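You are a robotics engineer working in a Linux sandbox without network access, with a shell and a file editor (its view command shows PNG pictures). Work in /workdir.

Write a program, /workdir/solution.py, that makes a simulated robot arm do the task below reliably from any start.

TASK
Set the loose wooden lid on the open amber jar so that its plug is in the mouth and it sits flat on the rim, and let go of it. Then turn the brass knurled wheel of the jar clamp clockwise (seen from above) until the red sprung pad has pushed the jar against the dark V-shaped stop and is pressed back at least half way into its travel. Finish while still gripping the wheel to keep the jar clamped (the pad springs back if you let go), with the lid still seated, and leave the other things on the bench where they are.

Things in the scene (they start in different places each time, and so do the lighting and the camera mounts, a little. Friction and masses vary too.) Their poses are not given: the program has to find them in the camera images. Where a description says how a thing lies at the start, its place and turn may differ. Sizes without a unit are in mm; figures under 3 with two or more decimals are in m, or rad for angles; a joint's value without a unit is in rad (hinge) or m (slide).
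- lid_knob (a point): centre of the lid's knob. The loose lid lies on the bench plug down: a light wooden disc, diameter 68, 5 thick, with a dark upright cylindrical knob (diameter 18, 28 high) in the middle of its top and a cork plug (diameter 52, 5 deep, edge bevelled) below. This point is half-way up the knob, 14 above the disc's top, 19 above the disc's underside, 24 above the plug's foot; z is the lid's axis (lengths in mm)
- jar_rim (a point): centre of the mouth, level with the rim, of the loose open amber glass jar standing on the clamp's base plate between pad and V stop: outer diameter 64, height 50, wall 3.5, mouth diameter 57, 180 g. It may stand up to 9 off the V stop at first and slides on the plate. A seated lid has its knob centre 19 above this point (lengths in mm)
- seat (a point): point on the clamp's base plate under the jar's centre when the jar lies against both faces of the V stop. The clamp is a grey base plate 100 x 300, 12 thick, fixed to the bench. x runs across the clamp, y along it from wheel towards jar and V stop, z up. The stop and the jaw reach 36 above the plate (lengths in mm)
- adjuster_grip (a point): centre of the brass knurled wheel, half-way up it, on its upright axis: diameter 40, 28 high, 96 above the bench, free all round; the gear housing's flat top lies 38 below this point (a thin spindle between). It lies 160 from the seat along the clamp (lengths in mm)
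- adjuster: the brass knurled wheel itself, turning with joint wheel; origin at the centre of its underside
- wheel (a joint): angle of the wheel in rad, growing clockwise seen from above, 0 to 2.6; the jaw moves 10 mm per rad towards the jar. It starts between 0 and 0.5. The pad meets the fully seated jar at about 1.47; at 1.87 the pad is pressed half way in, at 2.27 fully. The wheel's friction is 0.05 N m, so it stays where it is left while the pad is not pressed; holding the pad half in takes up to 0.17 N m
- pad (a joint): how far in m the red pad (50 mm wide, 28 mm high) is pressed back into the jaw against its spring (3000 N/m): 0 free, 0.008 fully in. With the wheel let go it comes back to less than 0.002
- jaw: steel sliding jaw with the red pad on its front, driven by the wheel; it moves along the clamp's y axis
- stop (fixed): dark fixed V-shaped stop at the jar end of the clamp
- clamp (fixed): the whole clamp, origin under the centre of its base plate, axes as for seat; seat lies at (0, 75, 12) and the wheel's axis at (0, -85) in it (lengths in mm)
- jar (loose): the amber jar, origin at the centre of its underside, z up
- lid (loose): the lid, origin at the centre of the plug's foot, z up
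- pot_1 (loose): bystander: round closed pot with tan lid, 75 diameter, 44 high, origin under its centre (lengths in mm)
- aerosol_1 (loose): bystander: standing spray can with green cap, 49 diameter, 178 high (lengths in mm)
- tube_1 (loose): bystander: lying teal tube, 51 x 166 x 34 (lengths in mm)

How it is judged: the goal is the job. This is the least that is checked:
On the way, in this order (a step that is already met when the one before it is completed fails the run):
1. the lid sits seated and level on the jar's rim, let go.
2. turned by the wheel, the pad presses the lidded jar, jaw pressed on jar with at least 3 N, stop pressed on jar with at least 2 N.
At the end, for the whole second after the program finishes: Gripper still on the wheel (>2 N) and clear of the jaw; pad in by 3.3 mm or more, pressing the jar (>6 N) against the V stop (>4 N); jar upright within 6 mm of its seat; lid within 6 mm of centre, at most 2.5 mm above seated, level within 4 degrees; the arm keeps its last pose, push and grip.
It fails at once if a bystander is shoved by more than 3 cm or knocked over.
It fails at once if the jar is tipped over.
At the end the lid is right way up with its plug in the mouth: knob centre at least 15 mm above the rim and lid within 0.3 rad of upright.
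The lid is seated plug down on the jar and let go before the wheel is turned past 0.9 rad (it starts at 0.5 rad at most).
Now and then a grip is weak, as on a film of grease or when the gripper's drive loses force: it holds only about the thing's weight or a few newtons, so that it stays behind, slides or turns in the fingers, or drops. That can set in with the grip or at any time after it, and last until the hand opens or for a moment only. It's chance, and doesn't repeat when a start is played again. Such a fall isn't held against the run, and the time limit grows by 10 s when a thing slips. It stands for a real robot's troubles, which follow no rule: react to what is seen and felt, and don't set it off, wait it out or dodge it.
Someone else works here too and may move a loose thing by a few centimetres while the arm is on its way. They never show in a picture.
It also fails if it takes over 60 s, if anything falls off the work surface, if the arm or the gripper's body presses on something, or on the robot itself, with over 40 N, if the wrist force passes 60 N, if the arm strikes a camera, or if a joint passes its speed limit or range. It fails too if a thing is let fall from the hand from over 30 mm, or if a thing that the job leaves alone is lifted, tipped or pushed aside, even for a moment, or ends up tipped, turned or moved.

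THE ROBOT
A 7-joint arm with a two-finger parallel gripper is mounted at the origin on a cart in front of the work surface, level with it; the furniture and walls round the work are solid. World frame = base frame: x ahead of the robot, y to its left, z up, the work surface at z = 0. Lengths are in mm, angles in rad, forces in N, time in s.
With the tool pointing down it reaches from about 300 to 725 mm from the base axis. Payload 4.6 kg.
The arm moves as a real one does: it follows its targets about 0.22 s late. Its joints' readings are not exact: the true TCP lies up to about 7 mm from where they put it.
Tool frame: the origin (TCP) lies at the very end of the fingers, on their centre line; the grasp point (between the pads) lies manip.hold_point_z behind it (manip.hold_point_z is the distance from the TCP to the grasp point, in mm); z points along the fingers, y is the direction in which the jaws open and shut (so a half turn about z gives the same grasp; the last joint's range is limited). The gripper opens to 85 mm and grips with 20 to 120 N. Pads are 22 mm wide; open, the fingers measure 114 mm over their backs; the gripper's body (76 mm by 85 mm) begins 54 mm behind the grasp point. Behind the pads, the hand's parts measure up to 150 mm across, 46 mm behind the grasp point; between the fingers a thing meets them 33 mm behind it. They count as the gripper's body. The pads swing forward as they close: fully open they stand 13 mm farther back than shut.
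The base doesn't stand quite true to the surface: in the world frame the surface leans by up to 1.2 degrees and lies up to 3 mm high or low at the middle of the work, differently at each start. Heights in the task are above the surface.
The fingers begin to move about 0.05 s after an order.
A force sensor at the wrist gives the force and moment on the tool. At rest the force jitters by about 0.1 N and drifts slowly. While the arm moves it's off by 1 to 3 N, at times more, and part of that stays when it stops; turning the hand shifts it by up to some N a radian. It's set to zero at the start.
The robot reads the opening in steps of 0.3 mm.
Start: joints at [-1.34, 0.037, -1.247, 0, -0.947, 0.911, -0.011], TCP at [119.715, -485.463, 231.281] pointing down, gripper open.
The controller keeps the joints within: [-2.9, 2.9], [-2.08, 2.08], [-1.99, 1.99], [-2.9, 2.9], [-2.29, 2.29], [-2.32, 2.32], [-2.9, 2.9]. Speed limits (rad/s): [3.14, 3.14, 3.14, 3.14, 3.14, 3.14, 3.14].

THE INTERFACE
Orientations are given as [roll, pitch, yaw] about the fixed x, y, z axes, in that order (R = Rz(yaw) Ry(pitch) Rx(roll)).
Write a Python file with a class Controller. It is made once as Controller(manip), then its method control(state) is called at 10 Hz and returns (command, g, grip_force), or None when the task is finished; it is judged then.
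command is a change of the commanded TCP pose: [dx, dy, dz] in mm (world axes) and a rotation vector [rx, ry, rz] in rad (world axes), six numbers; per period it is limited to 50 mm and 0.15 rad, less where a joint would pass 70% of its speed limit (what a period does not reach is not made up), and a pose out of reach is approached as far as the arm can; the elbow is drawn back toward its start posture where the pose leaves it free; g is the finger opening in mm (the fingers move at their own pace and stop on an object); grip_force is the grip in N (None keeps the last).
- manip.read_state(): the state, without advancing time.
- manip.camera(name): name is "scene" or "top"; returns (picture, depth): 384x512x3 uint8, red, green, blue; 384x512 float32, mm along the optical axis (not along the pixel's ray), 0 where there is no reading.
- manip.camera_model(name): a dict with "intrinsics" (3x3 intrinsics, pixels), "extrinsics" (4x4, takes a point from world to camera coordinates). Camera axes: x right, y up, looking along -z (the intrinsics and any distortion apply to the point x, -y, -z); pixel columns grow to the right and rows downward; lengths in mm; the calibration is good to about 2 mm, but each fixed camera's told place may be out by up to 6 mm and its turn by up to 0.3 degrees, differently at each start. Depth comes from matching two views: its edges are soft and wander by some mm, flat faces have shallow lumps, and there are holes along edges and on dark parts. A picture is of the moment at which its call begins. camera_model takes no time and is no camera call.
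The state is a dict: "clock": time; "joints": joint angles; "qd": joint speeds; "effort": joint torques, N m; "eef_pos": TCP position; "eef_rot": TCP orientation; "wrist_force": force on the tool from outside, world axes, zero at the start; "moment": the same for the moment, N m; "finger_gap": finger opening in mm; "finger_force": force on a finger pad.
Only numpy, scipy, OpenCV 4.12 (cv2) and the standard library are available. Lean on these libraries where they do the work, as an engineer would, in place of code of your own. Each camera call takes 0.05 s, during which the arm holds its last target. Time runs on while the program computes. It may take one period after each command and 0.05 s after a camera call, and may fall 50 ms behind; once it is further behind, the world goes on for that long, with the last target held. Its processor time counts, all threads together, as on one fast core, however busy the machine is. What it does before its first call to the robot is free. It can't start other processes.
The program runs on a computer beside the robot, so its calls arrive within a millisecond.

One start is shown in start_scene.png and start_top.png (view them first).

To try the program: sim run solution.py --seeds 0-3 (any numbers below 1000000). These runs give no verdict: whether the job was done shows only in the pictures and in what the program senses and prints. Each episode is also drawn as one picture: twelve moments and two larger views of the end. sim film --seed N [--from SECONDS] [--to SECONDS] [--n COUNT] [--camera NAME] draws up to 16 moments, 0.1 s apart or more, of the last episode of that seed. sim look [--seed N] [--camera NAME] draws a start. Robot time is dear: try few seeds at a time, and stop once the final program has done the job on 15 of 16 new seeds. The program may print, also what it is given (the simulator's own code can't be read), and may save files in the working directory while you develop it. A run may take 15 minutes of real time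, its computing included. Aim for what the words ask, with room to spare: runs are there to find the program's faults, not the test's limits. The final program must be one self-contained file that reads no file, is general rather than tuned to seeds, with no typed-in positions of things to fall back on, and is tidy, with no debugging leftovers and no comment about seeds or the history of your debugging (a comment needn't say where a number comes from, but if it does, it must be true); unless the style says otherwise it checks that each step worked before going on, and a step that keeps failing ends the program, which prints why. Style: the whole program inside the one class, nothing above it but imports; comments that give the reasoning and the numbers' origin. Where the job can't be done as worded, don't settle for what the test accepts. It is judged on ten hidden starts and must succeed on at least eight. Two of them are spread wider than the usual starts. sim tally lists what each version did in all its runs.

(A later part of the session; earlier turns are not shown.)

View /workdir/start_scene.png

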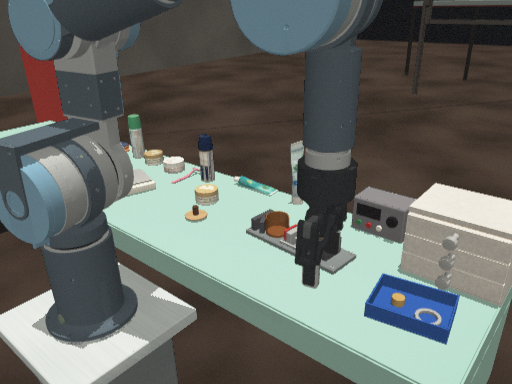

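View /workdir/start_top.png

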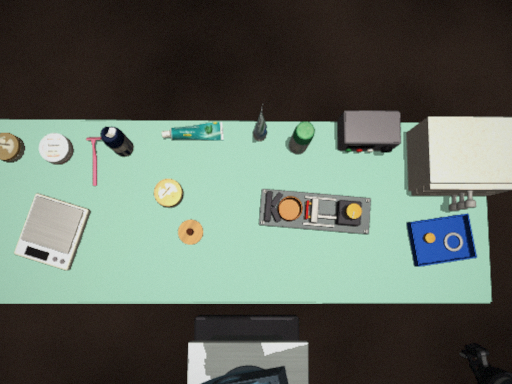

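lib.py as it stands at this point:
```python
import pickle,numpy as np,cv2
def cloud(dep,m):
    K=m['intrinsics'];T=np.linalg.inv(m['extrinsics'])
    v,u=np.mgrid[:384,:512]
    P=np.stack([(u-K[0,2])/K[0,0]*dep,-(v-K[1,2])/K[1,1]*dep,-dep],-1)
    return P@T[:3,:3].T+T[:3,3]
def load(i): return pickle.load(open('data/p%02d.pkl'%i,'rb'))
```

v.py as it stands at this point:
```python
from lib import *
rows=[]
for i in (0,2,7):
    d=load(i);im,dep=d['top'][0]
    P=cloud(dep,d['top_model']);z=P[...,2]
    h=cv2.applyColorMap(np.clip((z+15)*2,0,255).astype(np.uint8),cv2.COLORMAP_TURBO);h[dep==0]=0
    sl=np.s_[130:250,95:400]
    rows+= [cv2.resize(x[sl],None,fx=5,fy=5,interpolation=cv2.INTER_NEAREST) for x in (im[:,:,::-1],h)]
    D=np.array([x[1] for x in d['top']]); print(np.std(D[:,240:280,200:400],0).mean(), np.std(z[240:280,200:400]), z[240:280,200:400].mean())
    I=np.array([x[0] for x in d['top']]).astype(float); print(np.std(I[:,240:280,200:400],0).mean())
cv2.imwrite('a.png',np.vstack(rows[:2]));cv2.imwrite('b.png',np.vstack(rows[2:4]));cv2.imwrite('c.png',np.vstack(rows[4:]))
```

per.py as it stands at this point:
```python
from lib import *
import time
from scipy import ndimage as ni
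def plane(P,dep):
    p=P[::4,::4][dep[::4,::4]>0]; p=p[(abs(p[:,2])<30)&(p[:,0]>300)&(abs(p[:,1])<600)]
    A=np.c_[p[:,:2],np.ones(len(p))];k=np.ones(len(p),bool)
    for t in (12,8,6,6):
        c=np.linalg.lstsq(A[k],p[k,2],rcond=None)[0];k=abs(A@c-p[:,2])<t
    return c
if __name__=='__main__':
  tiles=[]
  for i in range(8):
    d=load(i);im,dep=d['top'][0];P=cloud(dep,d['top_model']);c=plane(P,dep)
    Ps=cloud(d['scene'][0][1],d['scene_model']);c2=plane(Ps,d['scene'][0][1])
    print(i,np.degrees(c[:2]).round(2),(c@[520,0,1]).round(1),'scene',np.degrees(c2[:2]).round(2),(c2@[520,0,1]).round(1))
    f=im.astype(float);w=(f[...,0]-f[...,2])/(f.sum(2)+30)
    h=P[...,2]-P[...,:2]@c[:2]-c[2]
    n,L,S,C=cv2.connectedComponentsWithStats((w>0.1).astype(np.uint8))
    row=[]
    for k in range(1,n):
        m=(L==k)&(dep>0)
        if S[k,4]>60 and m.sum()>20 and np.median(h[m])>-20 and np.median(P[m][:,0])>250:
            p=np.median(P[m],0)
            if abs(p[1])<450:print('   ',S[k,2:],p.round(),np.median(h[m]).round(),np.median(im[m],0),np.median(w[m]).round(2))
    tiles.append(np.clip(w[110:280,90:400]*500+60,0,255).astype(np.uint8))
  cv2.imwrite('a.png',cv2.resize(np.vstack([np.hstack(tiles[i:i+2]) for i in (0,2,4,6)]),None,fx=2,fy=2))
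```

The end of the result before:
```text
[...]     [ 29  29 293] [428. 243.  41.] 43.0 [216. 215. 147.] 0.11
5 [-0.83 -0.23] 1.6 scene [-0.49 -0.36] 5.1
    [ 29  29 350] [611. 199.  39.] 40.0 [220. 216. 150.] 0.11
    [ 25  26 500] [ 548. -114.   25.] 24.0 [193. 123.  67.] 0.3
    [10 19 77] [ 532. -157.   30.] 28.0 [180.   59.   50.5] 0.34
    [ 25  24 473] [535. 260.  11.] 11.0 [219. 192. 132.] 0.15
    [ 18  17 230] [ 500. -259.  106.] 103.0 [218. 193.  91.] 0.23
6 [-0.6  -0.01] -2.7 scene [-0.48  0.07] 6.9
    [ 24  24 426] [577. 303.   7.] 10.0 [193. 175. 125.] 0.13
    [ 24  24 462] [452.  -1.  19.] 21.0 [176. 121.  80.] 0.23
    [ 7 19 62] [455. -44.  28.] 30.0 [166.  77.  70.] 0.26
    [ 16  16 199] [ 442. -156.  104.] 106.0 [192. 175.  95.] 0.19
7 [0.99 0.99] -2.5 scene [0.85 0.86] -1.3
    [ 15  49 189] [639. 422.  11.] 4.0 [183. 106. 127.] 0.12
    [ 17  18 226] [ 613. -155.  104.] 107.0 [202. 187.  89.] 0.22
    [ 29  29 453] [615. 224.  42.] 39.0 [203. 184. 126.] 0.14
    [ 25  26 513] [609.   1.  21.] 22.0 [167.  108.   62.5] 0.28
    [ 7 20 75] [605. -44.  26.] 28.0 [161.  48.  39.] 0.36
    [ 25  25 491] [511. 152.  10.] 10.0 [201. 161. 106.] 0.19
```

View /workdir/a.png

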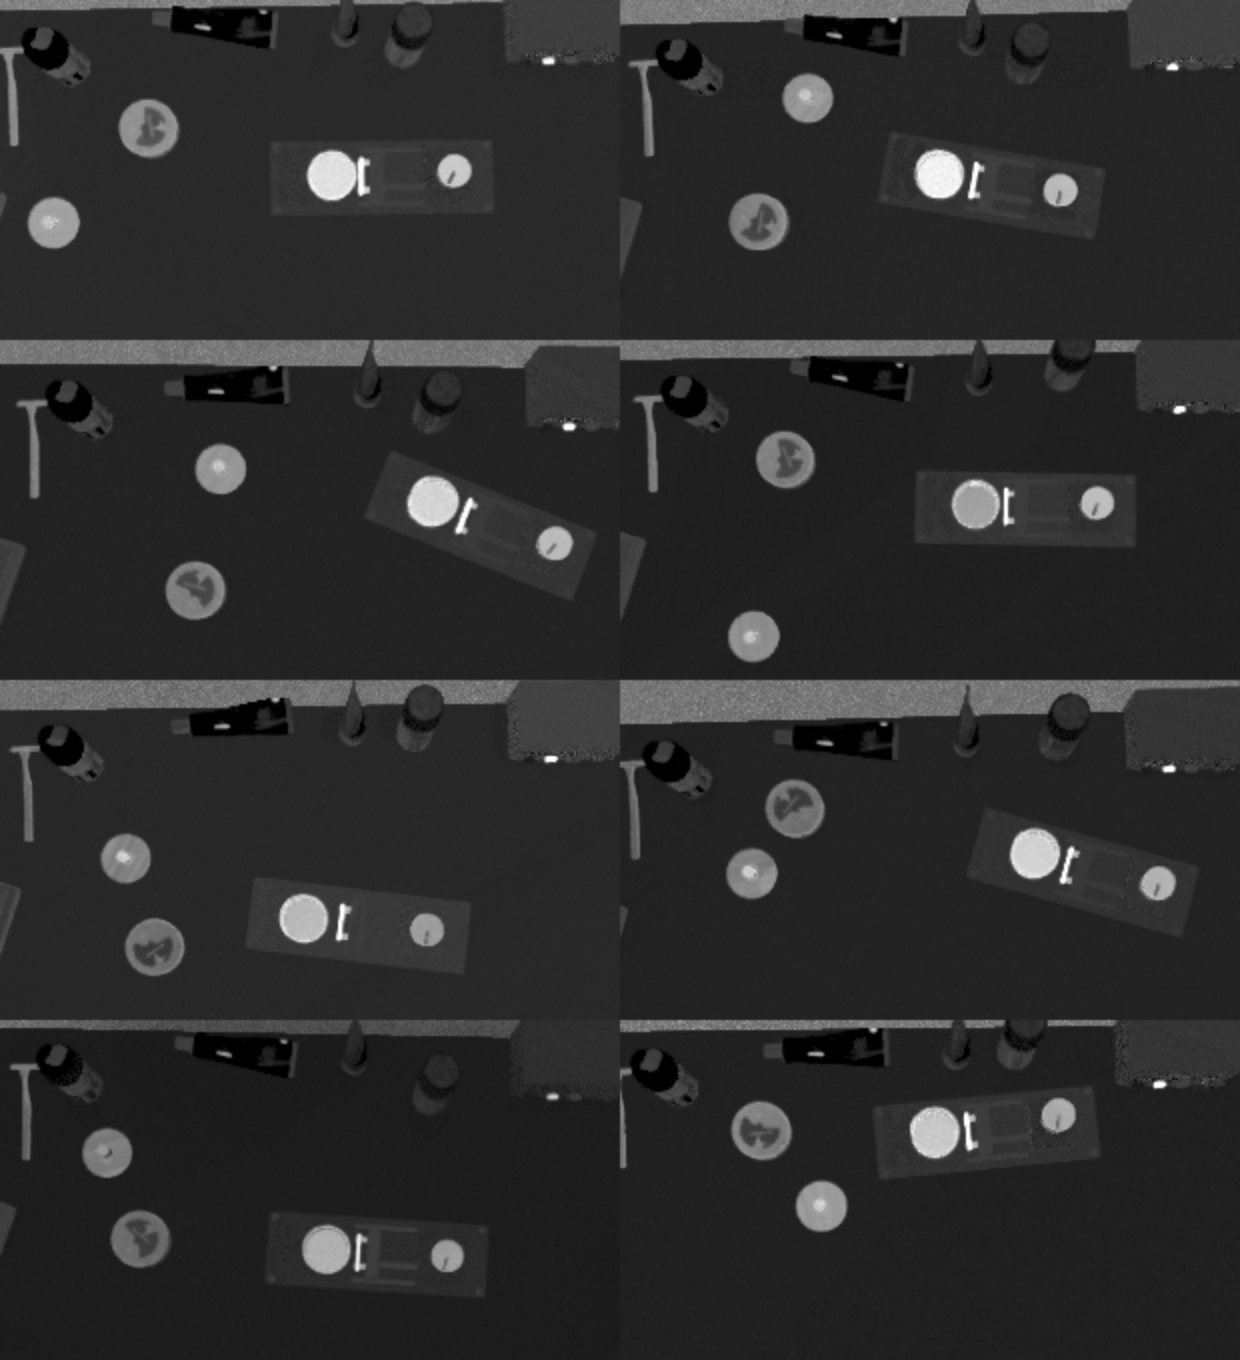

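```bash
cd /workdir; cat > exp1.py <<'E'
import numpy as np, pickle, cv2, os
from scipy.spatial.transform import Rotation as Rot
def cloud(dep,m):
    K=m['intrinsics'];T=np.linalg.inv(m['extrinsics'])
    v,u=np.mgrid[:384,:512]
    P=np.stack([(u-K[0,2])/K[0,0]*dep,-(v-K[1,2])/K[1,1]*dep,-dep],-1)
    return P@T[:3,:3].T+T[:3,3]
class Controller:
    def __init__(s, manip):
        s.m=manip; s.gen=s.run(); s.log=[]; s.shots=[]; s.g=85.; s.f=40.
    def control(s, st):
        s.st=st
        if not s.log: s.p=st['eef_pos'].copy(); s.R=Rot.from_euler('xyz',st['eef_rot'])
        s.log.append(dict(st,cp=s.p.copy(),cR=s.R.as_matrix()))
        r=next(s.gen,None)
        if r is None: pickle.dump((s.log,s.shots,s.m.camera_model('top'),s.m.camera_model('scene')),open('e1_%d.pkl'%round(s.lid[0]),'wb'))
        return r
    def step(s,p,R):
        c=np.r_[p-s.p,(R*s.R.inv()).as_rotvec()]; s.p=np.array(p,float);s.R=R
        return c,s.g,s.f
    def move(s,p,R,v=300,w=1.0):
        p0,R0=s.p.copy(),s.R; rv=(R*R0.inv()).as_rotvec()
        n=int(np.ceil(15*max(np.linalg.norm(p-p0)/v,np.linalg.norm(rv)/w)))+1
        for i in range(1,n+1):
            t=i/n;t=t*t*(3-2*t)
            yield s.step(p0+(p-p0)*t,Rot.from_rotvec(rv*t)*R0)
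    def wait(s,n):
        for i in range(n): yield s.step(s.p,s.R)
    def shot(s,name):
        s.shots.append((name,s.m.read_state(),s.m.camera('top'),s.m.camera('scene')))
        print(name,round(s.st['clock'],2),(s.st['eef_pos']-s.p).round(2),s.st['joints'].round(2),s.st['wrist_force'].round(2),s.st['moment'].round(3))
    def run(s):
        im,dep=s.m.camera('top');P=cloud(dep,s.m.camera_model('top'))
        f=im.astype(float);w=(f[...,0]-f[...,2])/(f.sum(2)+30)
        n,L,S,C=cv2.connectedComponentsWithStats((w>0.1).astype(np.uint8))
        for k in range(1,n):
            m=(L==k)&(dep>0)
            if 180<S[k,4]<650:
                p=np.median(P[m],0)
                if p[0]>250 and abs(p[1])<450:
                    if S[k,4]>380 and p[1]>100 and -10<p[2]<25: s.lid=p
                    if p[2]>85: wheel=p
                    if S[k,4]>380 and p[1]<80 and p[2]>0: jar=p
        print(s.lid,jar,wheel)
        s.shot('start')
        ori=lambda yaw,t: Rot.from_euler('z',yaw)*Rot.from_euler('y',-t)*Rot.from_euler('x',np.pi)
        yield from s.move(np.array([400,-250,230.]),ori(-0.5,0))
        s.g=50
        yield from s.move(s.lid+[0,0,120],ori(0,0.45))
        yield from s.move(s.lid+[0,0,55],ori(0,0.45)); yield from s.wait(6); s.shot('t45')
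        yield from s.move(s.lid+[0,0,55],ori(0,0.6)); yield from s.wait(6); s.shot('t60')
        s.g=0
        yield from s.move(s.lid+[-60,0,55],ori(0,0.45)); yield from s.wait(8); s.shot('closed')
        yield from s.move(s.lid+[-60,0,8],ori(0,0.45)); yield from s.wait(5)
        f0=s.st['wrist_force'].copy()
        for i in range(60):
            yield s.step(s.p-[0,0,0.6],s.R)
            if s.st['wrist_force'][2]-f0[2]>3: break
        yield from s.wait(6); s.shot('touch')
        yield from s.move(s.p+[0,0,90],s.R)
        s.g=50
        yield from s.move(jar+[-70,0,70],ori(0,0.45)); yield from s.wait(6); s.shot('jar')
        yield from s.move(wheel+[0,0,70],ori(0,0.45)); yield from s.wait(6); s.shot('wheel')
        yield from s.move(wheel+[0,0,120],ori(0.8,0)); yield from s.wait(6); s.shot('wheelv')
        yield from s.move(wheel+[0,0,120],ori(-1.4,0),w=1.0); yield from s.wait(6); s.shot('wheelv2')
E
sim run exp1.py --seeds 1-2; ls
```

```text
seed 1: ran (24.55 s)
  peaks (forces smoothed over 0.04 s; joint_speed as a share of its limit): {'wrist_N': 25.59, 'joint_speed': 0.35}
  printed:
    [456.19639735 369.46873576   7.30741393] [512.69463332  -4.8347683   23.34593178] [ 509.50260536 -152.87014229  100.21758005]
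    start 0.0 [0. 0. 0.] [-1.34  0.04 -1.25  0.   -0.95  0.91 -0.01] [0. 0. 0.] [ 0.004 -0.01   0.003]
    t45 6.55 [ 0.07 -0.11  0.53] [ 0.96  0.   -1.76 -0.4  -0.75  0.39  1.09] [-0.27  3.84  1.13] [-0.005  0.275  0.073]
    t60 7.65 [-0.   -0.11  0.16] [ 1.09 -0.06 -1.9  -0.6  -0.76  0.31  1.32] [-0.78  3.64  1.21] [-0.009  0.362  0.054]
    closed 8.95 [ 0.13 -0.24  0.23] [ 1.08 -0.11 -1.86 -0.43 -0.82  0.38  1.2 ] [-0.2   3.77  1.  ] [0.002 0.274 0.062]
    touch 11.85 [ 0.24 -0.04  1.26] [ 1.09 -0.03 -1.91 -0.45 -0.78  0.3   1.27] [-10.49  -1.61  23.95] [-0.973  0.384 -0.367]
    jar 15.15 [-0.19 -0.08  0.15] [-0.05 -0.44 -1.97  0.02 -1.57 -0.41 -0.05] [-0.42  3.6   0.83] [-0.008  0.276  0.059]
    wheel 16.85 [ 0.13 -0.05  0.3 ] [-0.5  -0.23 -1.64  0.22 -1.35 -0.01 -0.51] [-0.47  3.78  1.02] [-0.006  0.286  0.056]
    wheelv 19.05 [ 0.18 -0.21  0.26] [-0.3   0.19 -1.08  0.   -1.07  0.81 -1.1 ] [-0.55  5.47 -0.14] [0.037 0.019 0.071]
    wheelv2 23.15 [ 0.03 -0.2   0.24] [-0.3   0.15 -1.16 -0.   -0.93  0.91  1.1 ] [-0.37 -0.03  0.21] [ 0.013 -0.01  -0.001]
seed 2: ran (23.55 s)
  peaks (forces smoothed over 0.04 s; joint_speed as a share of its limit): {'wrist_N': 27.11, 'joint_speed': 0.33}; upsets: ['lid was moved 19 mm at 4.2 s']
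  printed:
    [642.63952696 199.05439896  10.87896476] [533.87270842  21.4478124   19.13156852] [ 499.66257182 -133.18879465   98.1383603 ]
    start 0.0 [0. 0. 0.] [-1.34  0.04 -1.25  0.   -0.95  0.91 -0.01] [0. 0. 0.] [ 0.001  0.006 -0.003]
    t45 5.95 [ 0.1  -0.11  0.51] [ 0.41  0.14 -1.62 -0.21 -0.64  0.33  0.5 ] [-0.76  1.34  0.44] [-0.006  0.295 -0.015]
    t60 7.05 [-0.01 -0.11  0.11] [ 0.48  0.02 -1.81 -0.37 -0.62  0.17  0.67] [-0.58  1.04  0.38] [ 0.005  0.389 -0.007]
    closed 8.35 [ 0.06 -0.21  0.15] [ 0.47 -0.04 -1.79 -0.24 -0.72  0.28  0.56] [-0.27  1.36  0.49] [-0.005  0.288 -0.006]
    touch 11.65 [ 0.32 -0.04  1.28] [ 0.48  0.04 -1.85 -0.26 -0.66  0.21  0.61] [-14.66  -1.99  23.63] [-0.57   1.092 -0.248]
    jar 14.15 [ 0.16 -0.02  0.24] [ 0.07 -0.44 -1.98 -0.03 -1.4  -0.25  0.07] [-0.42  1.42  0.28] [ 0.004  0.287 -0.   ]
    wheel 15.85 [0.07 0.05 0.22] [-0.46 -0.32 -1.72  0.2  -1.29  0.04 -0.47] [-0.77  1.38  0.43] [-0.007  0.295 -0.006]
    wheelv 18.05 [ 0.19 -0.17  0.22] [-0.27  0.14 -1.14  0.   -1.06  0.8  -1.07] [-1.04  1.59  0.02] [-0.004 -0.003  0.002]
    wheelv2 22.15 [-0.   -0.15  0.17] [-0.27  0.1  -1.21 -0.   -0.95  0.89  1.13] [ 0.   -0.22  0.07] [ 0.008 -0.01   0.009]
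seed 1 drawn, picture: /workdir/pics/film_10_1.png
seed 2 drawn, picture: /workdir/pics/film_10_2.png
2 run
a.png
b.png
c.png
data
e1_456.pkl
e1_643.pkl
exp1.py
lib.py
per.py
pics
probe.py
start_scene.png
start_top.png
v.py
```

```bash
cd /workdir; cat > v.py <<'E'
from lib import *
np.set_printoptions(suppress=True,linewidth=200,precision=2)
rows=[]
for f in ('e1_456.pkl','e1_643.pkl'):
    log,shots,mt,ms=pickle.load(open(f,'rb'))
    t=[]
    for name,st,top,sc in shots[1:7]:
        q=mt['extrinsics']@np.r_[st['eef_pos'],1];K=mt['intrinsics'];u=K[0,2]+K[0,0]*q[0]/-q[2];v=K[1,2]-K[0,0]*q[1]/-q[2]
        c=cv2.resize(top[0][int(v)-35:int(v)+45,int(u)-40:int(u)+40,::-1],None,fx=6,fy=6,interpolation=cv2.INTER_NEAREST)
        cv2.circle(c,(int((u-int(u)+40.5)*6),int((v-int(v)+35.5)*6)),3,(0,0,255),-1);t.append(c)
    cv2.imwrite(f[3]+'.png',np.vstack([np.hstack(t[:3]),np.hstack(t[3:])]))
    for l in log:
        if 10.4<l['clock']<12.6 or 5<l['clock']<6.6 or 19.0<l['clock']<23 and f=='e1_456.pkl': print('%.2f'%l['clock'],l['cp'],l['eef_pos']-l['cp'],l['wrist_force'],l['moment']*10,l['finger_gap'])
E
python3 v.py
```

View /workdir/4.png

View /workdir/6.png

View /workdir/pics/film_10_2.png

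```text
5.05 [453.92 344.37 131.47] [ -3.48 -33.59   5.08] [-0.99  3.53  0.78] [0.17 2.41 0.58] 49.928999999999995
5.15 [454.89 355.04 129.7 ] [ -3.17 -28.38   4.21] [-0.06  3.4   1.29] [0.27 2.42 0.65] 49.928999999999995
5.25 [455.6  362.92 128.39] [ -2.62 -22.73   3.42] [-0.39  4.21 -0.22] [0.36 2.72 0.61] 49.928999999999995
5.35 [456.04 367.8  127.58] [ -1.73 -16.6    2.69] [-0.44  3.17  1.  ] [0.15 2.77 0.61] 49.928999999999995
5.45 [456.2  369.47 127.31] [ -1.01 -10.11   1.72] [-0.12  3.82  0.63] [0.21 2.66 0.61] 49.928999999999995
5.55 [456.2  369.47 120.55] [-0.5  -4.89  7.51] [0.1  3.83 1.5 ] [0.29 2.73 0.68] 49.928999999999995
5.65 [456.2  369.47 104.43] [-0.27 -2.35 21.05] [-0.14  3.7   1.25] [0.02 2.53 0.52] 49.928999999999995
5.75 [456.2  369.47  85.19] [ 0.35 -0.49 32.53] [-0.14  4.95  1.41] [0.14 2.48 0.64] 49.928999999999995
5.85 [456.2  369.47  69.07] [ 0.4  -0.16 34.49] [-0.32  3.88  1.11] [0.18 2.64 0.5 ] 49.928999999999995
5.95 [456.2  369.47  62.31] [ 0.32 -0.23 25.19] [-0.96  3.89  0.17] [0.05 2.77 0.6 ] 49.928999999999995
6.05 [456.2  369.47  62.31] [ 0.16 -0.44 12.33] [0.04 3.32 0.94] [0.1  2.74 0.69] 49.928999999999995
6.15 [456.2  369.47  62.31] [ 0.05 -0.46  5.29] [-0.22  3.87  0.64] [0.03 2.9  0.59] 49.928999999999995
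6.25 [456.2  369.47  62.31] [ 0.06 -0.27  2.43] [-0.35  4.07  1.24] [0.02 2.84 0.66] 49.928999999999995
6.35 [456.2  369.47  62.31] [ 0.09 -0.13  1.29] [-0.45  3.59  0.75] [-0.09  2.71  0.65] 49.928999999999995
6.45 [456.2  369.47  62.31] [ 0.1  -0.11  0.79] [-0.33  3.66  0.98] [-0.08  2.65  0.63] 49.928999999999995
6.55 [456.2  369.47  62.31] [ 0.07 -0.11  0.53] [-0.27  3.84  1.13] [-0.05  2.75  0.73] 49.928999999999995
10.45 [396.2  369.47  12.31] [ 0.03 -0.19  1.5 ] [-0.23  3.89  1.39] [0.01 2.67 0.48] 0.0
10.55 [396.2  369.47  11.71] [ 0.03 -0.19  1.51] [-0.1   3.68  1.13] [0.09 2.79 0.64] 0.0
10.65 [396.2  369.47  11.11] [ 0.03 -0.2   1.5 ] [-0.22  3.75  1.22] [0.06 2.78 0.58] 0.0
10.75 [396.2  369.47  10.51] [ 0.02 -0.2   1.5 ] [-0.11  3.9   1.06] [0.05 2.65 0.6 ] 0.0
10.85 [396.2  369.47   9.91] [ 0.02 -0.2   1.5 ] [-0.41  3.94  1.19] [0.09 2.73 0.63] 0.0
10.95 [396.2  369.47   9.31] [ 0.02 -0.19  1.51] [-0.11  3.94  1.28] [-0.01  2.8   0.59] 0.0
11.05 [396.2  369.47   8.71] [ 0.02 -0.19  1.51] [-0.37  3.87  1.24] [-0.    2.83  0.58] 0.0
11.15 [396.2  369.47   8.11] [ 0.02 -0.2   1.5 ] [-0.21  3.76  0.86] [0.04 2.85 0.61] 0.0
11.25 [396.2  369.47   7.51] [ 0.1  -0.14  1.65] [-2.15  2.66  6.97] [-2.02  2.02 -0.49] 0.0
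11.35 [396.2  369.47   7.51] [ 0.18 -0.09  1.43] [-6.27  0.83 15.24] [-5.53  2.84 -1.61] 0.0
11.45 [396.2  369.47   7.51] [ 0.22 -0.06  1.32] [-8.83 -0.51 20.4 ] [-7.81  3.68 -2.73] 0.0
11.55 [396.2  369.47   7.51] [ 0.24 -0.04  1.28] [-9.74 -1.01 22.57] [-9.02  3.68 -3.44] 0.0
11.65 [396.2  369.47   7.51] [ 0.24 -0.03  1.27] [-10.24  -1.33  23.32] [-9.53  3.84 -3.48] 0.0
11.75 [396.2  369.47   7.51] [ 0.24 -0.04  1.26] [-10.39  -1.28  23.8 ] [-9.72  3.97 -3.53] 0.0
11.85 [396.2  369.47   7.51] [ 0.24 -0.04  1.26] [-10.49  -1.61  23.95] [-9.73  3.84 -3.67] 0.0
12.05 [396.2  369.47  14.17] [ 0.24 -0.04 -5.42] [-10.68  -1.63  23.9 ] [-9.8   3.89 -3.58] 0.0
12.15 [396.2  369.47  30.84] [  0.35   0.07 -20.85] [-0.3   3.87 -0.14] [0.09 3.05 0.59] -0.0
12.25 [396.2  369.47  52.51] [  0.19  -0.4  -34.72] [-0.37  4.1   0.22] [0.16 3.13 0.53] 0.0
12.35 [396.2  369.47  74.17] [  0.16  -0.17 -41.33] [0.38 3.5  0.06] [0.16 2.96 0.59] 0.0
12.45 [396.2  369.47  90.84] [  0.41   0.34 -38.88] [0.03 3.8  1.42] [-0.01  2.75  0.64] 0.0
12.55 [396.2  369.47  97.51] [  0.54   0.59 -26.73] [0.25 3.91 2.44] [0.04 2.61 0.61] 0.0
19.05 [ 509.5  -152.87  220.22] [ 0.18 -0.21  0.26] [-0.55  5.47 -0.14] [0.37 0.19 0.71] 49.928999999999995
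19.25 [ 509.5  -152.87  220.22] [ 0.12 -0.2   0.27] [-0.52  4.96  0.33] [ 0.26 -0.1   0.92] 49.928999999999995
19.35 [ 509.5  -152.87  220.22] [-0.02 -0.17  0.22] [-0.7   5.34 -0.14] [0.26 0.05 0.86] 49.928999999999995
19.45 [ 509.5  -152.87  220.22] [ 0.02 -0.19  0.23] [-0.54  4.81  0.08] [ 0.3  -0.03  0.78] 49.928999999999995
19.55 [ 509.5  -152.87  220.22] [ 0.03 -0.19  0.24] [-0.61  5.26 -0.21] [ 0.32 -0.05  0.71] 49.928999999999995
19.65 [ 509.5  -152.87  220.22] [ 0.03 -0.2   0.24] [-0.76  5.12 -0.01] [0.37 0.08 0.78] 49.928999999999995
19.75 [ 509.5  -152.87  220.22] [ 0.04 -0.19  0.24] [-0.61  4.73  0.06] [ 0.23 -0.05  0.85] 49.928999999999995
19.85 [ 509.5  -152.87  220.22] [ 0.04 -0.2   0.24] [-0.42  5.05 -0.14] [0.17 0.06 0.74] 49.928999999999995
19.95 [ 509.5  -152.87  220.22] [ 0.03 -0.19  0.23] [-0.23  5.13 -0.04] [0.22 0.08 0.59] 49.928999999999995
20.05 [ 509.5  -152.87  220.22] [ 0.04 -0.19  0.25] [-0.49  5.12 -0.06] [ 0.27 -0.09  0.94] 49.928999999999995
20.15 [ 509.5  -152.87  220.22] [ 0.04 -0.19  0.24] [-0.37  4.92  0.18] [ 0.31 -0.17  0.8 ] 49.928999999999995
20.25 [ 509.5  -152.87  220.22] [ 0.03 -0.19  0.24] [0.59 5.   0.05] [ 0.29 -0.15  0.87] 49.928999999999995
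20.35 [ 509.5  -152.87  220.22] [ 0.04 -0.19  0.25] [ 0.71  4.41 -0.1 ] [ 0.3  -0.07  0.72] 49.928999999999995
20.45 [ 509.5  -152.87  220.22] [ 0.03 -0.19  0.24] [ 1.18  4.67 -0.86] [ 0.33 -0.13  0.82] 49.928999999999995
20.55 [ 509.5  -152.87  220.22] [ 0.04 -0.19  0.24] [0.64 3.98 0.08] [ 0.15 -0.05  0.66] 49.928999999999995
20.65 [ 509.5  -152.87  220.22] [ 0.03 -0.19  0.24] [ 0.67  3.91 -0.39] [ 0.13 -0.17  0.76] 49.928999999999995
20.75 [ 509.5  -152.87  220.22] [ 0.03 -0.19  0.24] [ 0.9   3.62 -0.51] [ 0.33 -0.07  0.63] 49.928999999999995
20.85 [ 509.5  -152.87  220.22] [ 0.03 -0.19  0.24] [ 0.86  3.08 -0.18] [ 0.21 -0.1   0.67] 49.928999999999995
20.95 [ 509.5  -152.87  220.22] [ 0.03 -0.19  0.24] [ 1.03  2.57 -0.45] [ 0.22 -0.12  0.63] 49.928999999999995
21.05 [ 509.5  -152.87  220.22] [ 0.03 -0.2   0.24] [ 1.28  2.79 -0.06] [ 0.16 -0.2   0.44] 49.928999999999995
21.15 [ 509.5  -152.87  220.22] [ 0.03 -0.19  0.24] [ 1.3   2.7  -0.83] [ 0.12 -0.06  0.49] 49.928999999999995
21.25 [ 509.5  -152.87  220.22] [ 0.03 -0.19  0.24] [ 1.1   1.96 -0.56] [ 0.11 -0.1   0.47] 49.928999999999995
21.35 [ 509.5  -152.87  220.22] [ 0.03 -0.19  0.24] [ 0.84  2.07 -0.18] [ 0.26 -0.12  0.28] 49.928999999999995
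21.45 [ 509.5  -152.87  220.22] [ 0.03 -0.19  0.24] [1.24 1.33 0.22] [ 0.14 -0.28  0.4 ] 49.928999999999995
21.55 [ 509.5  -152.87  220.22] [ 0.04 -0.19  0.25] [0.65 1.83 0.2 ] [ 0.03 -0.12  0.42] 49.928999999999995
21.65 [ 509.5  -152.87  220.22] [ 0.02 -0.19  0.24] [1.19 1.5  0.08] [ 0.12 -0.06  0.19] 49.928999999999995
21.75 [ 509.5  -152.87  220.22] [ 0.03 -0.19  0.24] [0.89 0.58 0.06] [ 0.2  -0.09  0.14] 49.928999999999995
21.85 [ 509.5  -152.87  220.22] [ 0.04 -0.19  0.25] [0.94 0.37 0.46] [ 0.18 -0.11  0.2 ] 49.928999999999995
21.95 [ 509.5  -152.87  220.22] [ 0.03 -0.19  0.25] [ 0.84  0.7  -0.25] [ 0.17 -0.18  0.19] 49.928999999999995
22.05 [ 509.5  -152.87  220.22] [ 0.03 -0.19  0.24] [ 0.88 -0.05  0.01] [ 0.18 -0.12  0.09] 49.928999999999995
22.15 [ 509.5  -152.87  220.22] [ 0.02 -0.19  0.24] [ 0.46  0.46 -0.26] [ 0.11 -0.16  0.13] 49.928999999999995
22.25 [ 509.5  -152.87  220.22] [ 0.03 -0.19  0.24] [0.84 0.31 0.02] [-0.06 -0.01  0.03] 49.928999999999995
22.35 [ 509.5  -152.87  220.22] [ 0.03 -0.19  0.24] [-0.03 -0.22  0.35] [ 0.06 -0.17 -0.05] 49.928999999999995
22.45 [ 509.5  -152.87  220.22] [ 0.03 -0.2   0.25] [ 0.23 -0.07 -0.11] [ 0.01 -0.05 -0.13] 49.928999999999995
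22.55 [ 509.5  -152.87  220.22] [ 0.03 -0.19  0.24] [-0.02 -0.04 -0.09] [ 0.03 -0.05  0.07] 49.928999999999995
22.65 [ 509.5  -152.87  220.22] [ 0.03 -0.2   0.24] [-0.33 -0.29  0.04] [ 0.02 -0.01 -0.1 ] 49.928999999999995
22.75 [ 509.5  -152.87  220.22] [ 0.02 -0.2   0.24] [-0.01 -0.09  0.  ] [-0.07 -0.18  0.09] 49.928999999999995
22.85 [ 509.5  -152.87  220.22] [ 0.02 -0.2   0.24] [ 0.08 -0.19 -0.15] [ 0.08 -0.07 -0.1 ] 49.928999999999995
22.95 [ 509.5  -152.87  220.22] [ 0.02 -0.2   0.23] [0.06 0.13 0.21] [ 0.07 -0.16  0.02] 49.928999999999995
5.05 [642.64 199.05 108.  ] [-0.67 -2.06 21.49] [-0.96  1.44  0.96] [ 0.19  2.53 -0.02] 49.928999999999995
5.15 [642.64 199.05  88.76] [ 0.47 -0.65 32.81] [-0.95  0.82  0.74] [ 0.04  2.59 -0.07] 49.928999999999995
5.25 [642.64 199.05  72.64] [ 0.53 -0.31 34.58] [-0.02  1.7   0.77] [-0.02  2.84 -0.17] 49.928999999999995
5.35 [642.64 199.05  65.88] [ 0.32 -0.32 25.11] [-0.46  1.54 -0.38] [-0.08  2.96 -0.  ] 49.928999999999995
5.45 [642.64 199.05  65.88] [-0.01 -0.42 12.13] [-0.6   0.94 -0.39] [ 0.06  3.2  -0.15] 49.928999999999995
5.55 [642.64 199.05  65.88] [-0.11 -0.37  5.11] [-0.86  1.22 -0.03] [-0.08  3.01 -0.3 ] 49.928999999999995
5.65 [642.64 199.05  65.88] [ 0.02 -0.2   2.35] [-0.56  1.47 -0.07] [-0.14  3.05 -0.12] 49.928999999999995
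5.75 [642.64 199.05  65.88] [ 0.13 -0.11  1.28] [-0.45  0.94  0.42] [-0.06  2.87 -0.14] 49.928999999999995
5.85 [642.64 199.05  65.88] [ 0.13 -0.09  0.78] [-0.64  0.94  0.44] [-0.11  2.94 -0.14] 49.928999999999995
5.95 [642.64 199.05  65.88] [ 0.1  -0.11  0.51] [-0.76  1.34  0.44] [-0.06  2.95 -0.15] 49.928999999999995
6.15 [642.64 199.05  65.88] [-0.02 -0.07  0.08] [-0.43  1.55  0.53] [-0.03  2.89 -0.12] 49.928999999999995
6.25 [642.64 199.05  65.88] [-0.3   0.13 -0.51] [-0.29  0.88  0.42] [ 0.    2.82 -0.02] 49.928999999999995
6.35 [642.64 199.05  65.88] [-0.12 -0.01 -0.5 ] [-0.46  2.09  0.6 ] [-0.04  2.97 -0.2 ] 49.928999999999995
6.45 [642.64 199.05  65.88] [ 0.16 -0.8  -0.51] [-0.38  1.28  0.85] [-0.1   3.34 -0.04] 49.928999999999995
6.55 [642.64 199.05  65.88] [ 0.41 -1.56 -0.33] [-0.28  1.28  0.09] [-0.09  3.74 -0.25] 49.928999999999995
10.45 [582.64 199.05  12.28] [-0.01 -0.15  1.44] [-0.56  1.32  0.26] [-0.02  2.83 -0.07] 0.0
10.55 [582.64 199.05  11.68] [ 0.   -0.15  1.45] [-0.47  1.47  0.24] [-0.02  2.88 -0.17] 0.0
10.65 [582.64 199.05  11.08] [-0.   -0.15  1.44] [-0.41  1.29  0.31] [-0.04  2.95 -0.23] 0.0
10.75 [582.64 199.05  10.48] [ 0.   -0.16  1.45] [-0.35  1.46  0.11] [-0.04  2.95 -0.09] 0.0
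10.85 [582.64 199.05   9.88] [ 0.   -0.15  1.45] [-0.41  1.11  0.39] [-0.06  2.91  0.01] 0.0
10.95 [582.64 199.05   9.28] [ 0.   -0.15  1.45] [-0.45  1.13  0.55] [-0.05  2.88 -0.02] 0.0
11.05 [582.64 199.05   8.68] [ 0.13 -0.11  1.65] [-3.78  0.52  7.12] [-1.47  3.86 -0.62] -0.0
11.15 [582.64 199.05   8.68] [ 0.23 -0.08  1.44] [-9.05 -0.57 15.1 ] [-3.04  7.17 -1.48] -0.0
11.25 [582.64 199.05   8.68] [ 0.28 -0.07  1.34] [-12.37  -0.99  19.84] [-4.59  9.21 -1.99] -0.0
11.35 [582.64 199.05   8.68] [ 0.3  -0.05  1.3 ] [-13.51  -1.56  22.23] [-5.06 10.22 -2.25] -0.0
11.45 [582.64 199.05   8.68] [ 0.31 -0.04  1.29] [-14.22  -1.89  22.73] [-5.29 10.55 -2.38] -0.0
11.55 [582.64 199.05   8.68] [ 0.32 -0.05  1.29] [-14.37  -1.63  23.37] [-5.5  10.76 -2.54] -0.0
11.65 [582.64 199.05   8.68] [ 0.32 -0.04  1.28] [-14.66  -1.99  23.63] [-5.7  10.92 -2.48] -0.0
11.85 [582.64 199.05  15.35] [ 0.31 -0.05 -5.39] [-14.5   -1.77  23.5 ] [-5.54 10.91 -2.44] -0.0
11.95 [582.64 199.05  32.01] [  0.35  -0.13 -20.88] [-0.33  1.2   0.28] [ 0.03  3.15 -0.07] -0.0
12.05 [582.64 199.05  53.68] [ -0.19  -0.46 -35.08] [-0.47  1.06 -0.46] [-0.16  3.26  0.02] 0.0
12.15 [582.64 199.05  75.35] [ -0.1    0.03 -41.62] [-0.06  1.87 -0.49] [-0.    3.08 -0.05] 0.0
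12.25 [582.64 199.05  92.01] [  0.45   0.34 -39.03] [ 0.44  0.88 -0.07] [ 0.09  2.88 -0.08] 0.0
12.35 [582.64 199.05  98.68] [  0.77   0.38 -26.78] [-0.4   1.37  1.1 ] [-0.04  2.63 -0.05] 0.0
12.45 [580.3  195.56  98.49] [  3.07   3.74 -12.46] [-0.2   1.33  1.08] [ 0.13  2.74 -0.13] 5.874
12.55 [573.84 185.9   97.97] [ 8.44 11.84 -4.45] [-0.91  0.8  -0.42] [ 0.11  3.48 -0.08] 20.825999999999997
```

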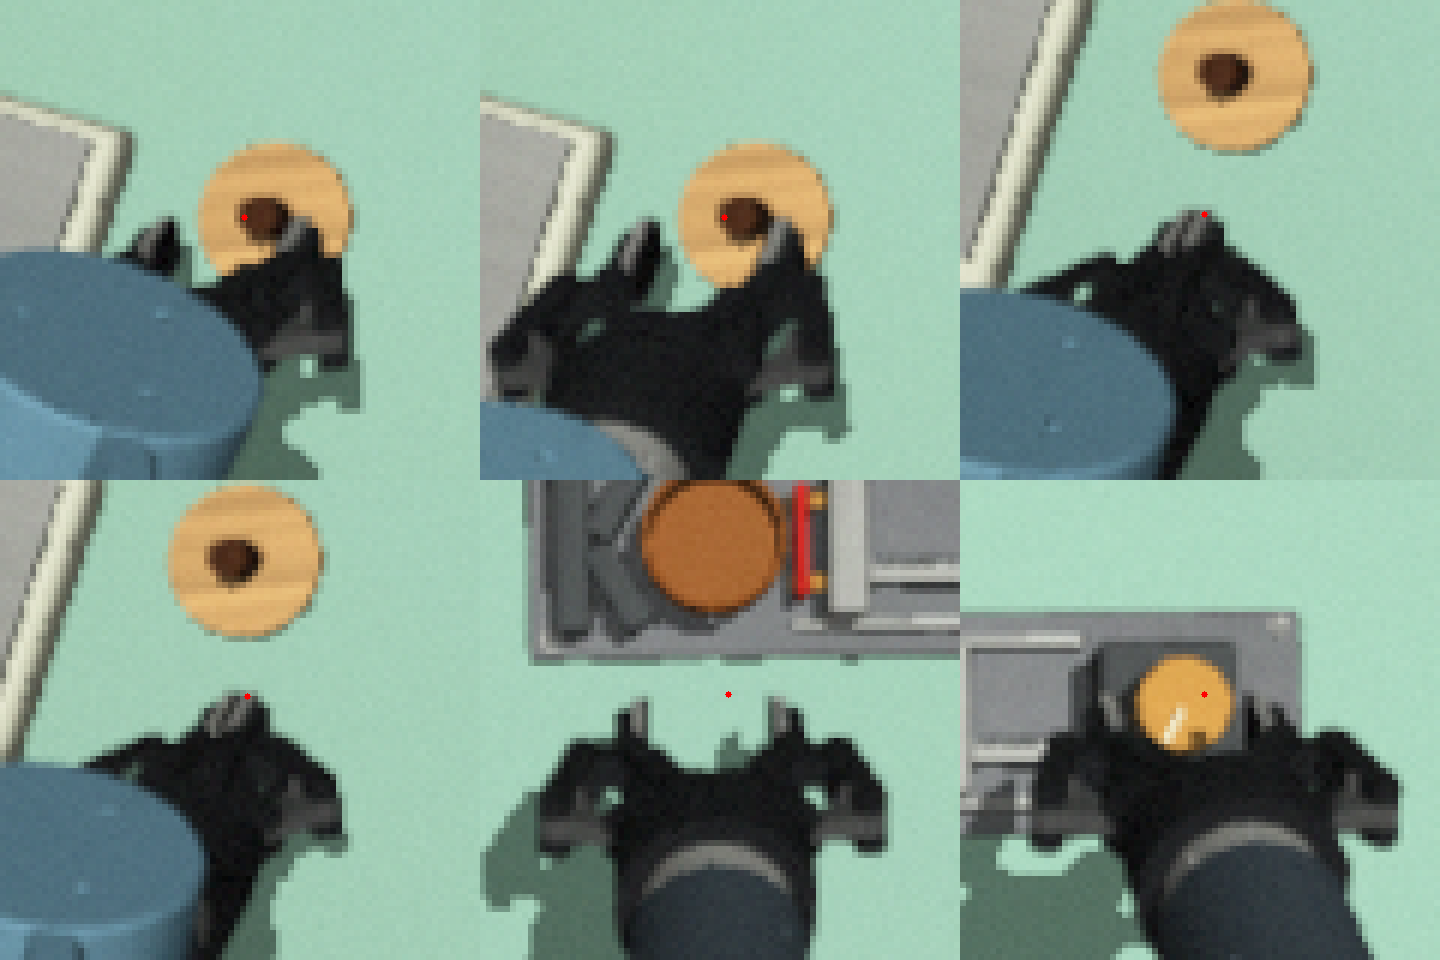

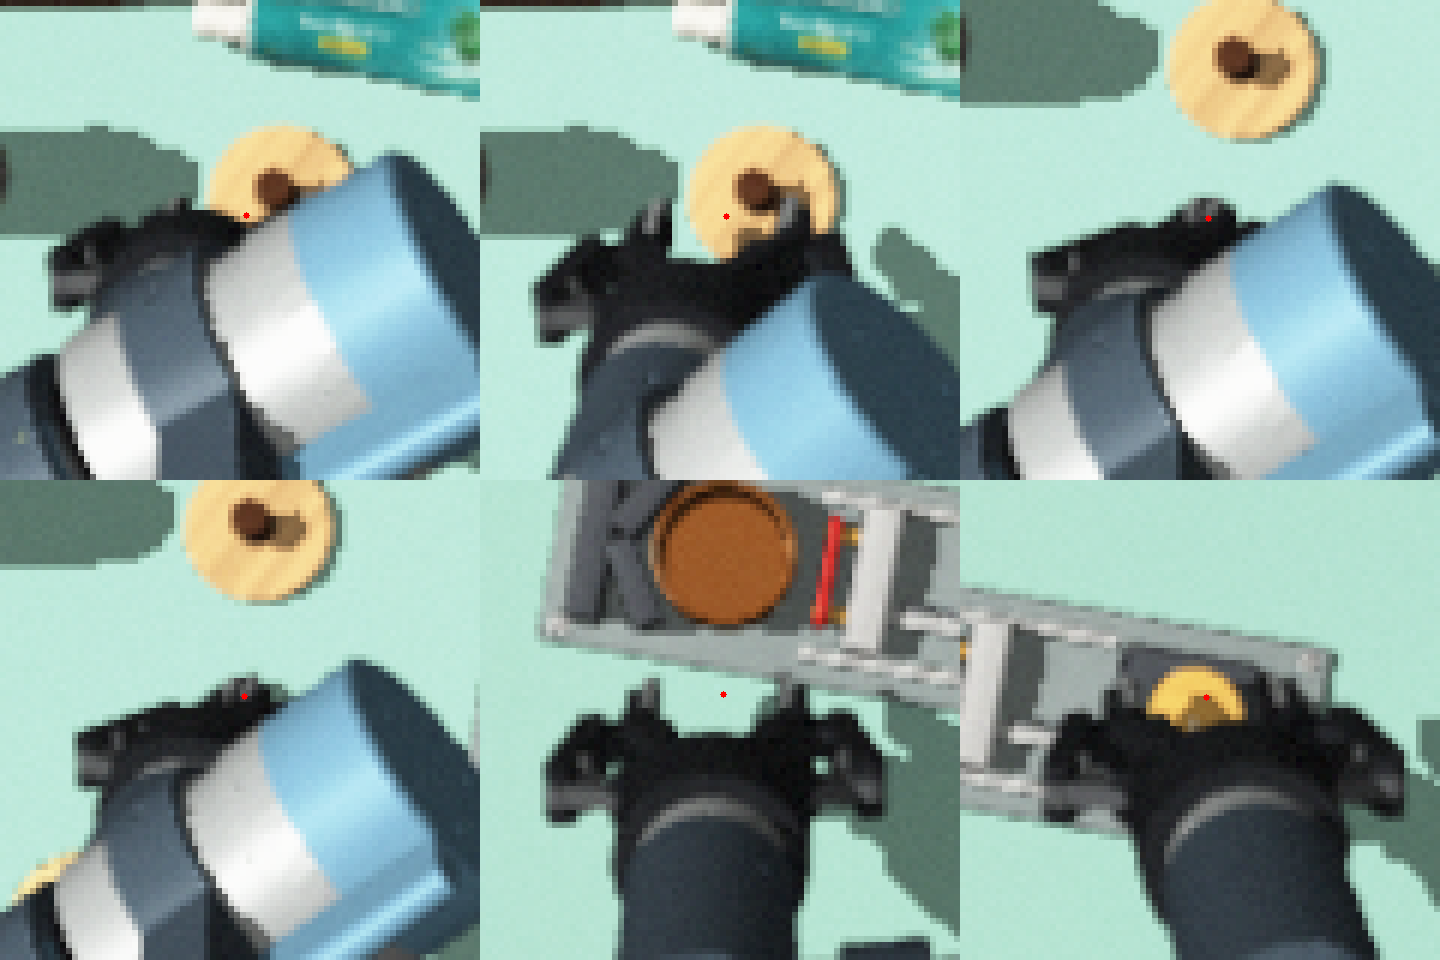

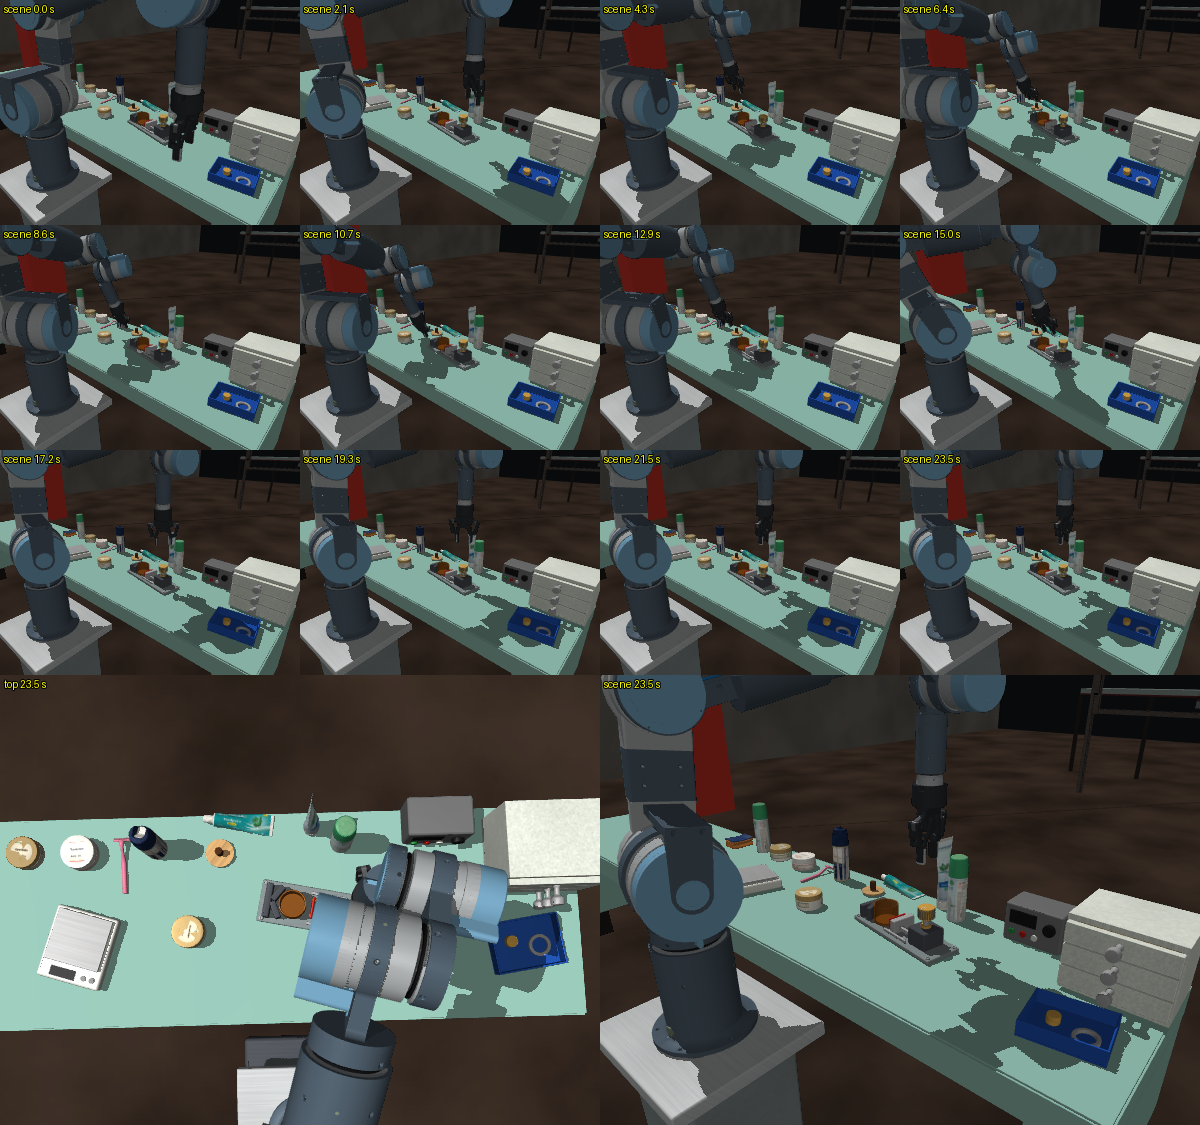

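```bash
cd /workdir; cat > kin.py <<'E'
from lib import *
from scipy.spatial.transform import Rotation as Rot
import itertools
np.set_printoptions(suppress=True,linewidth=200,precision=2)
L=sum([pickle.load(open(f,'rb'))[0] for f in ('e1_456.pkl','e1_643.pkl')],[])[::3]
Q=np.array([l['joints'] for l in L]);P=np.array([l['eef_pos'] for l in L]);R=Rot.from_euler('xyz',[l['eef_rot'] for l in L])
def chain(q,s):
    r=Rot.identity(len(q));out=[]
    for i,a in enumerate('zyyzyyz'):
        r=r*Rot.from_euler(a,s[i]*q[:,i]);out.append(r)
    return out
best=[]
for s in itertools.product([1,-1],repeat=7):
    e=chain(Q,s)[-1].inv()*R; best.append(((e*e[0].inv()).magnitude().mean(),s))
e,s=min(best);print(e,s)
c=chain(Q,s)
A=np.concatenate([c[0].as_matrix()[:,:,[1,2]],c[1].as_matrix()[:,:,[0,2]],c[2].as_matrix()[:,:,[0,2]],c[3].as_matrix()[:,:,[0,1]],c[4].as_matrix()[:,:,[0,2]],c[5].as_matrix()[:,:,[0,2]]],2).reshape(-1,12)
x=np.linalg.lstsq(A,P.ravel(),rcond=None)[0];print(x,np.abs(A@x-P.ravel()).max())
E
python3 kin.py
cat > v.py <<'E'
from lib import *
from per import plane
t=[]
for i in range(8):
    d=load(i);im,dep=d['top'][0];f=im.astype(float);w=(f[...,0]-f[...,2])/(f.sum(2)+30)
    n,L,S,C=cv2.connectedComponentsWithStats(cv2.morphologyEx((w>0.19).astype(np.uint8),cv2.MORPH_OPEN,np.ones((9,9))))
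    for k in range(1,n):
        if S[k,4]>350 and 230<C[k,0]<330 and 150<C[k,1]<250:
            u,v=C[k].astype(int);t.append(cv2.resize(im[v-19:v+19,u-19:u+19,::-1],None,fx=10,fy=10,interpolation=cv2.INTER_NEAREST));break
cv2.imwrite('a.png',np.vstack([np.hstack(t[:4]),np.hstack(t[4:])]))
E
python3 v.py
```

View /workdir/a.png

```text
6.742636860484136e-16 (1, 1, -1, 1, -1, 1, 1)
[ 12.84 295.29   0.   277.35  -0.   395.86   0.    -7.2   -0.   139.3   -0.   367.77] 5.684341886080801e-13
Traceback (most recent call last):
  File "/workdir/v.py", line 10, in <module>
    cv2.imwrite('a.png',np.vstack([np.hstack(t[:4]),np.hstack(t[4:])]))
                        ~~~~~~~~~^^^^^^^^^^^^^^^^^^^^^^^^^^^^^^^^^^^^^
ValueError: all the input array dimensions except for the concatenation axis must match exactly, but along dimension 1, the array at index 0 has size 1520 and the array at index 1 has size 760
```

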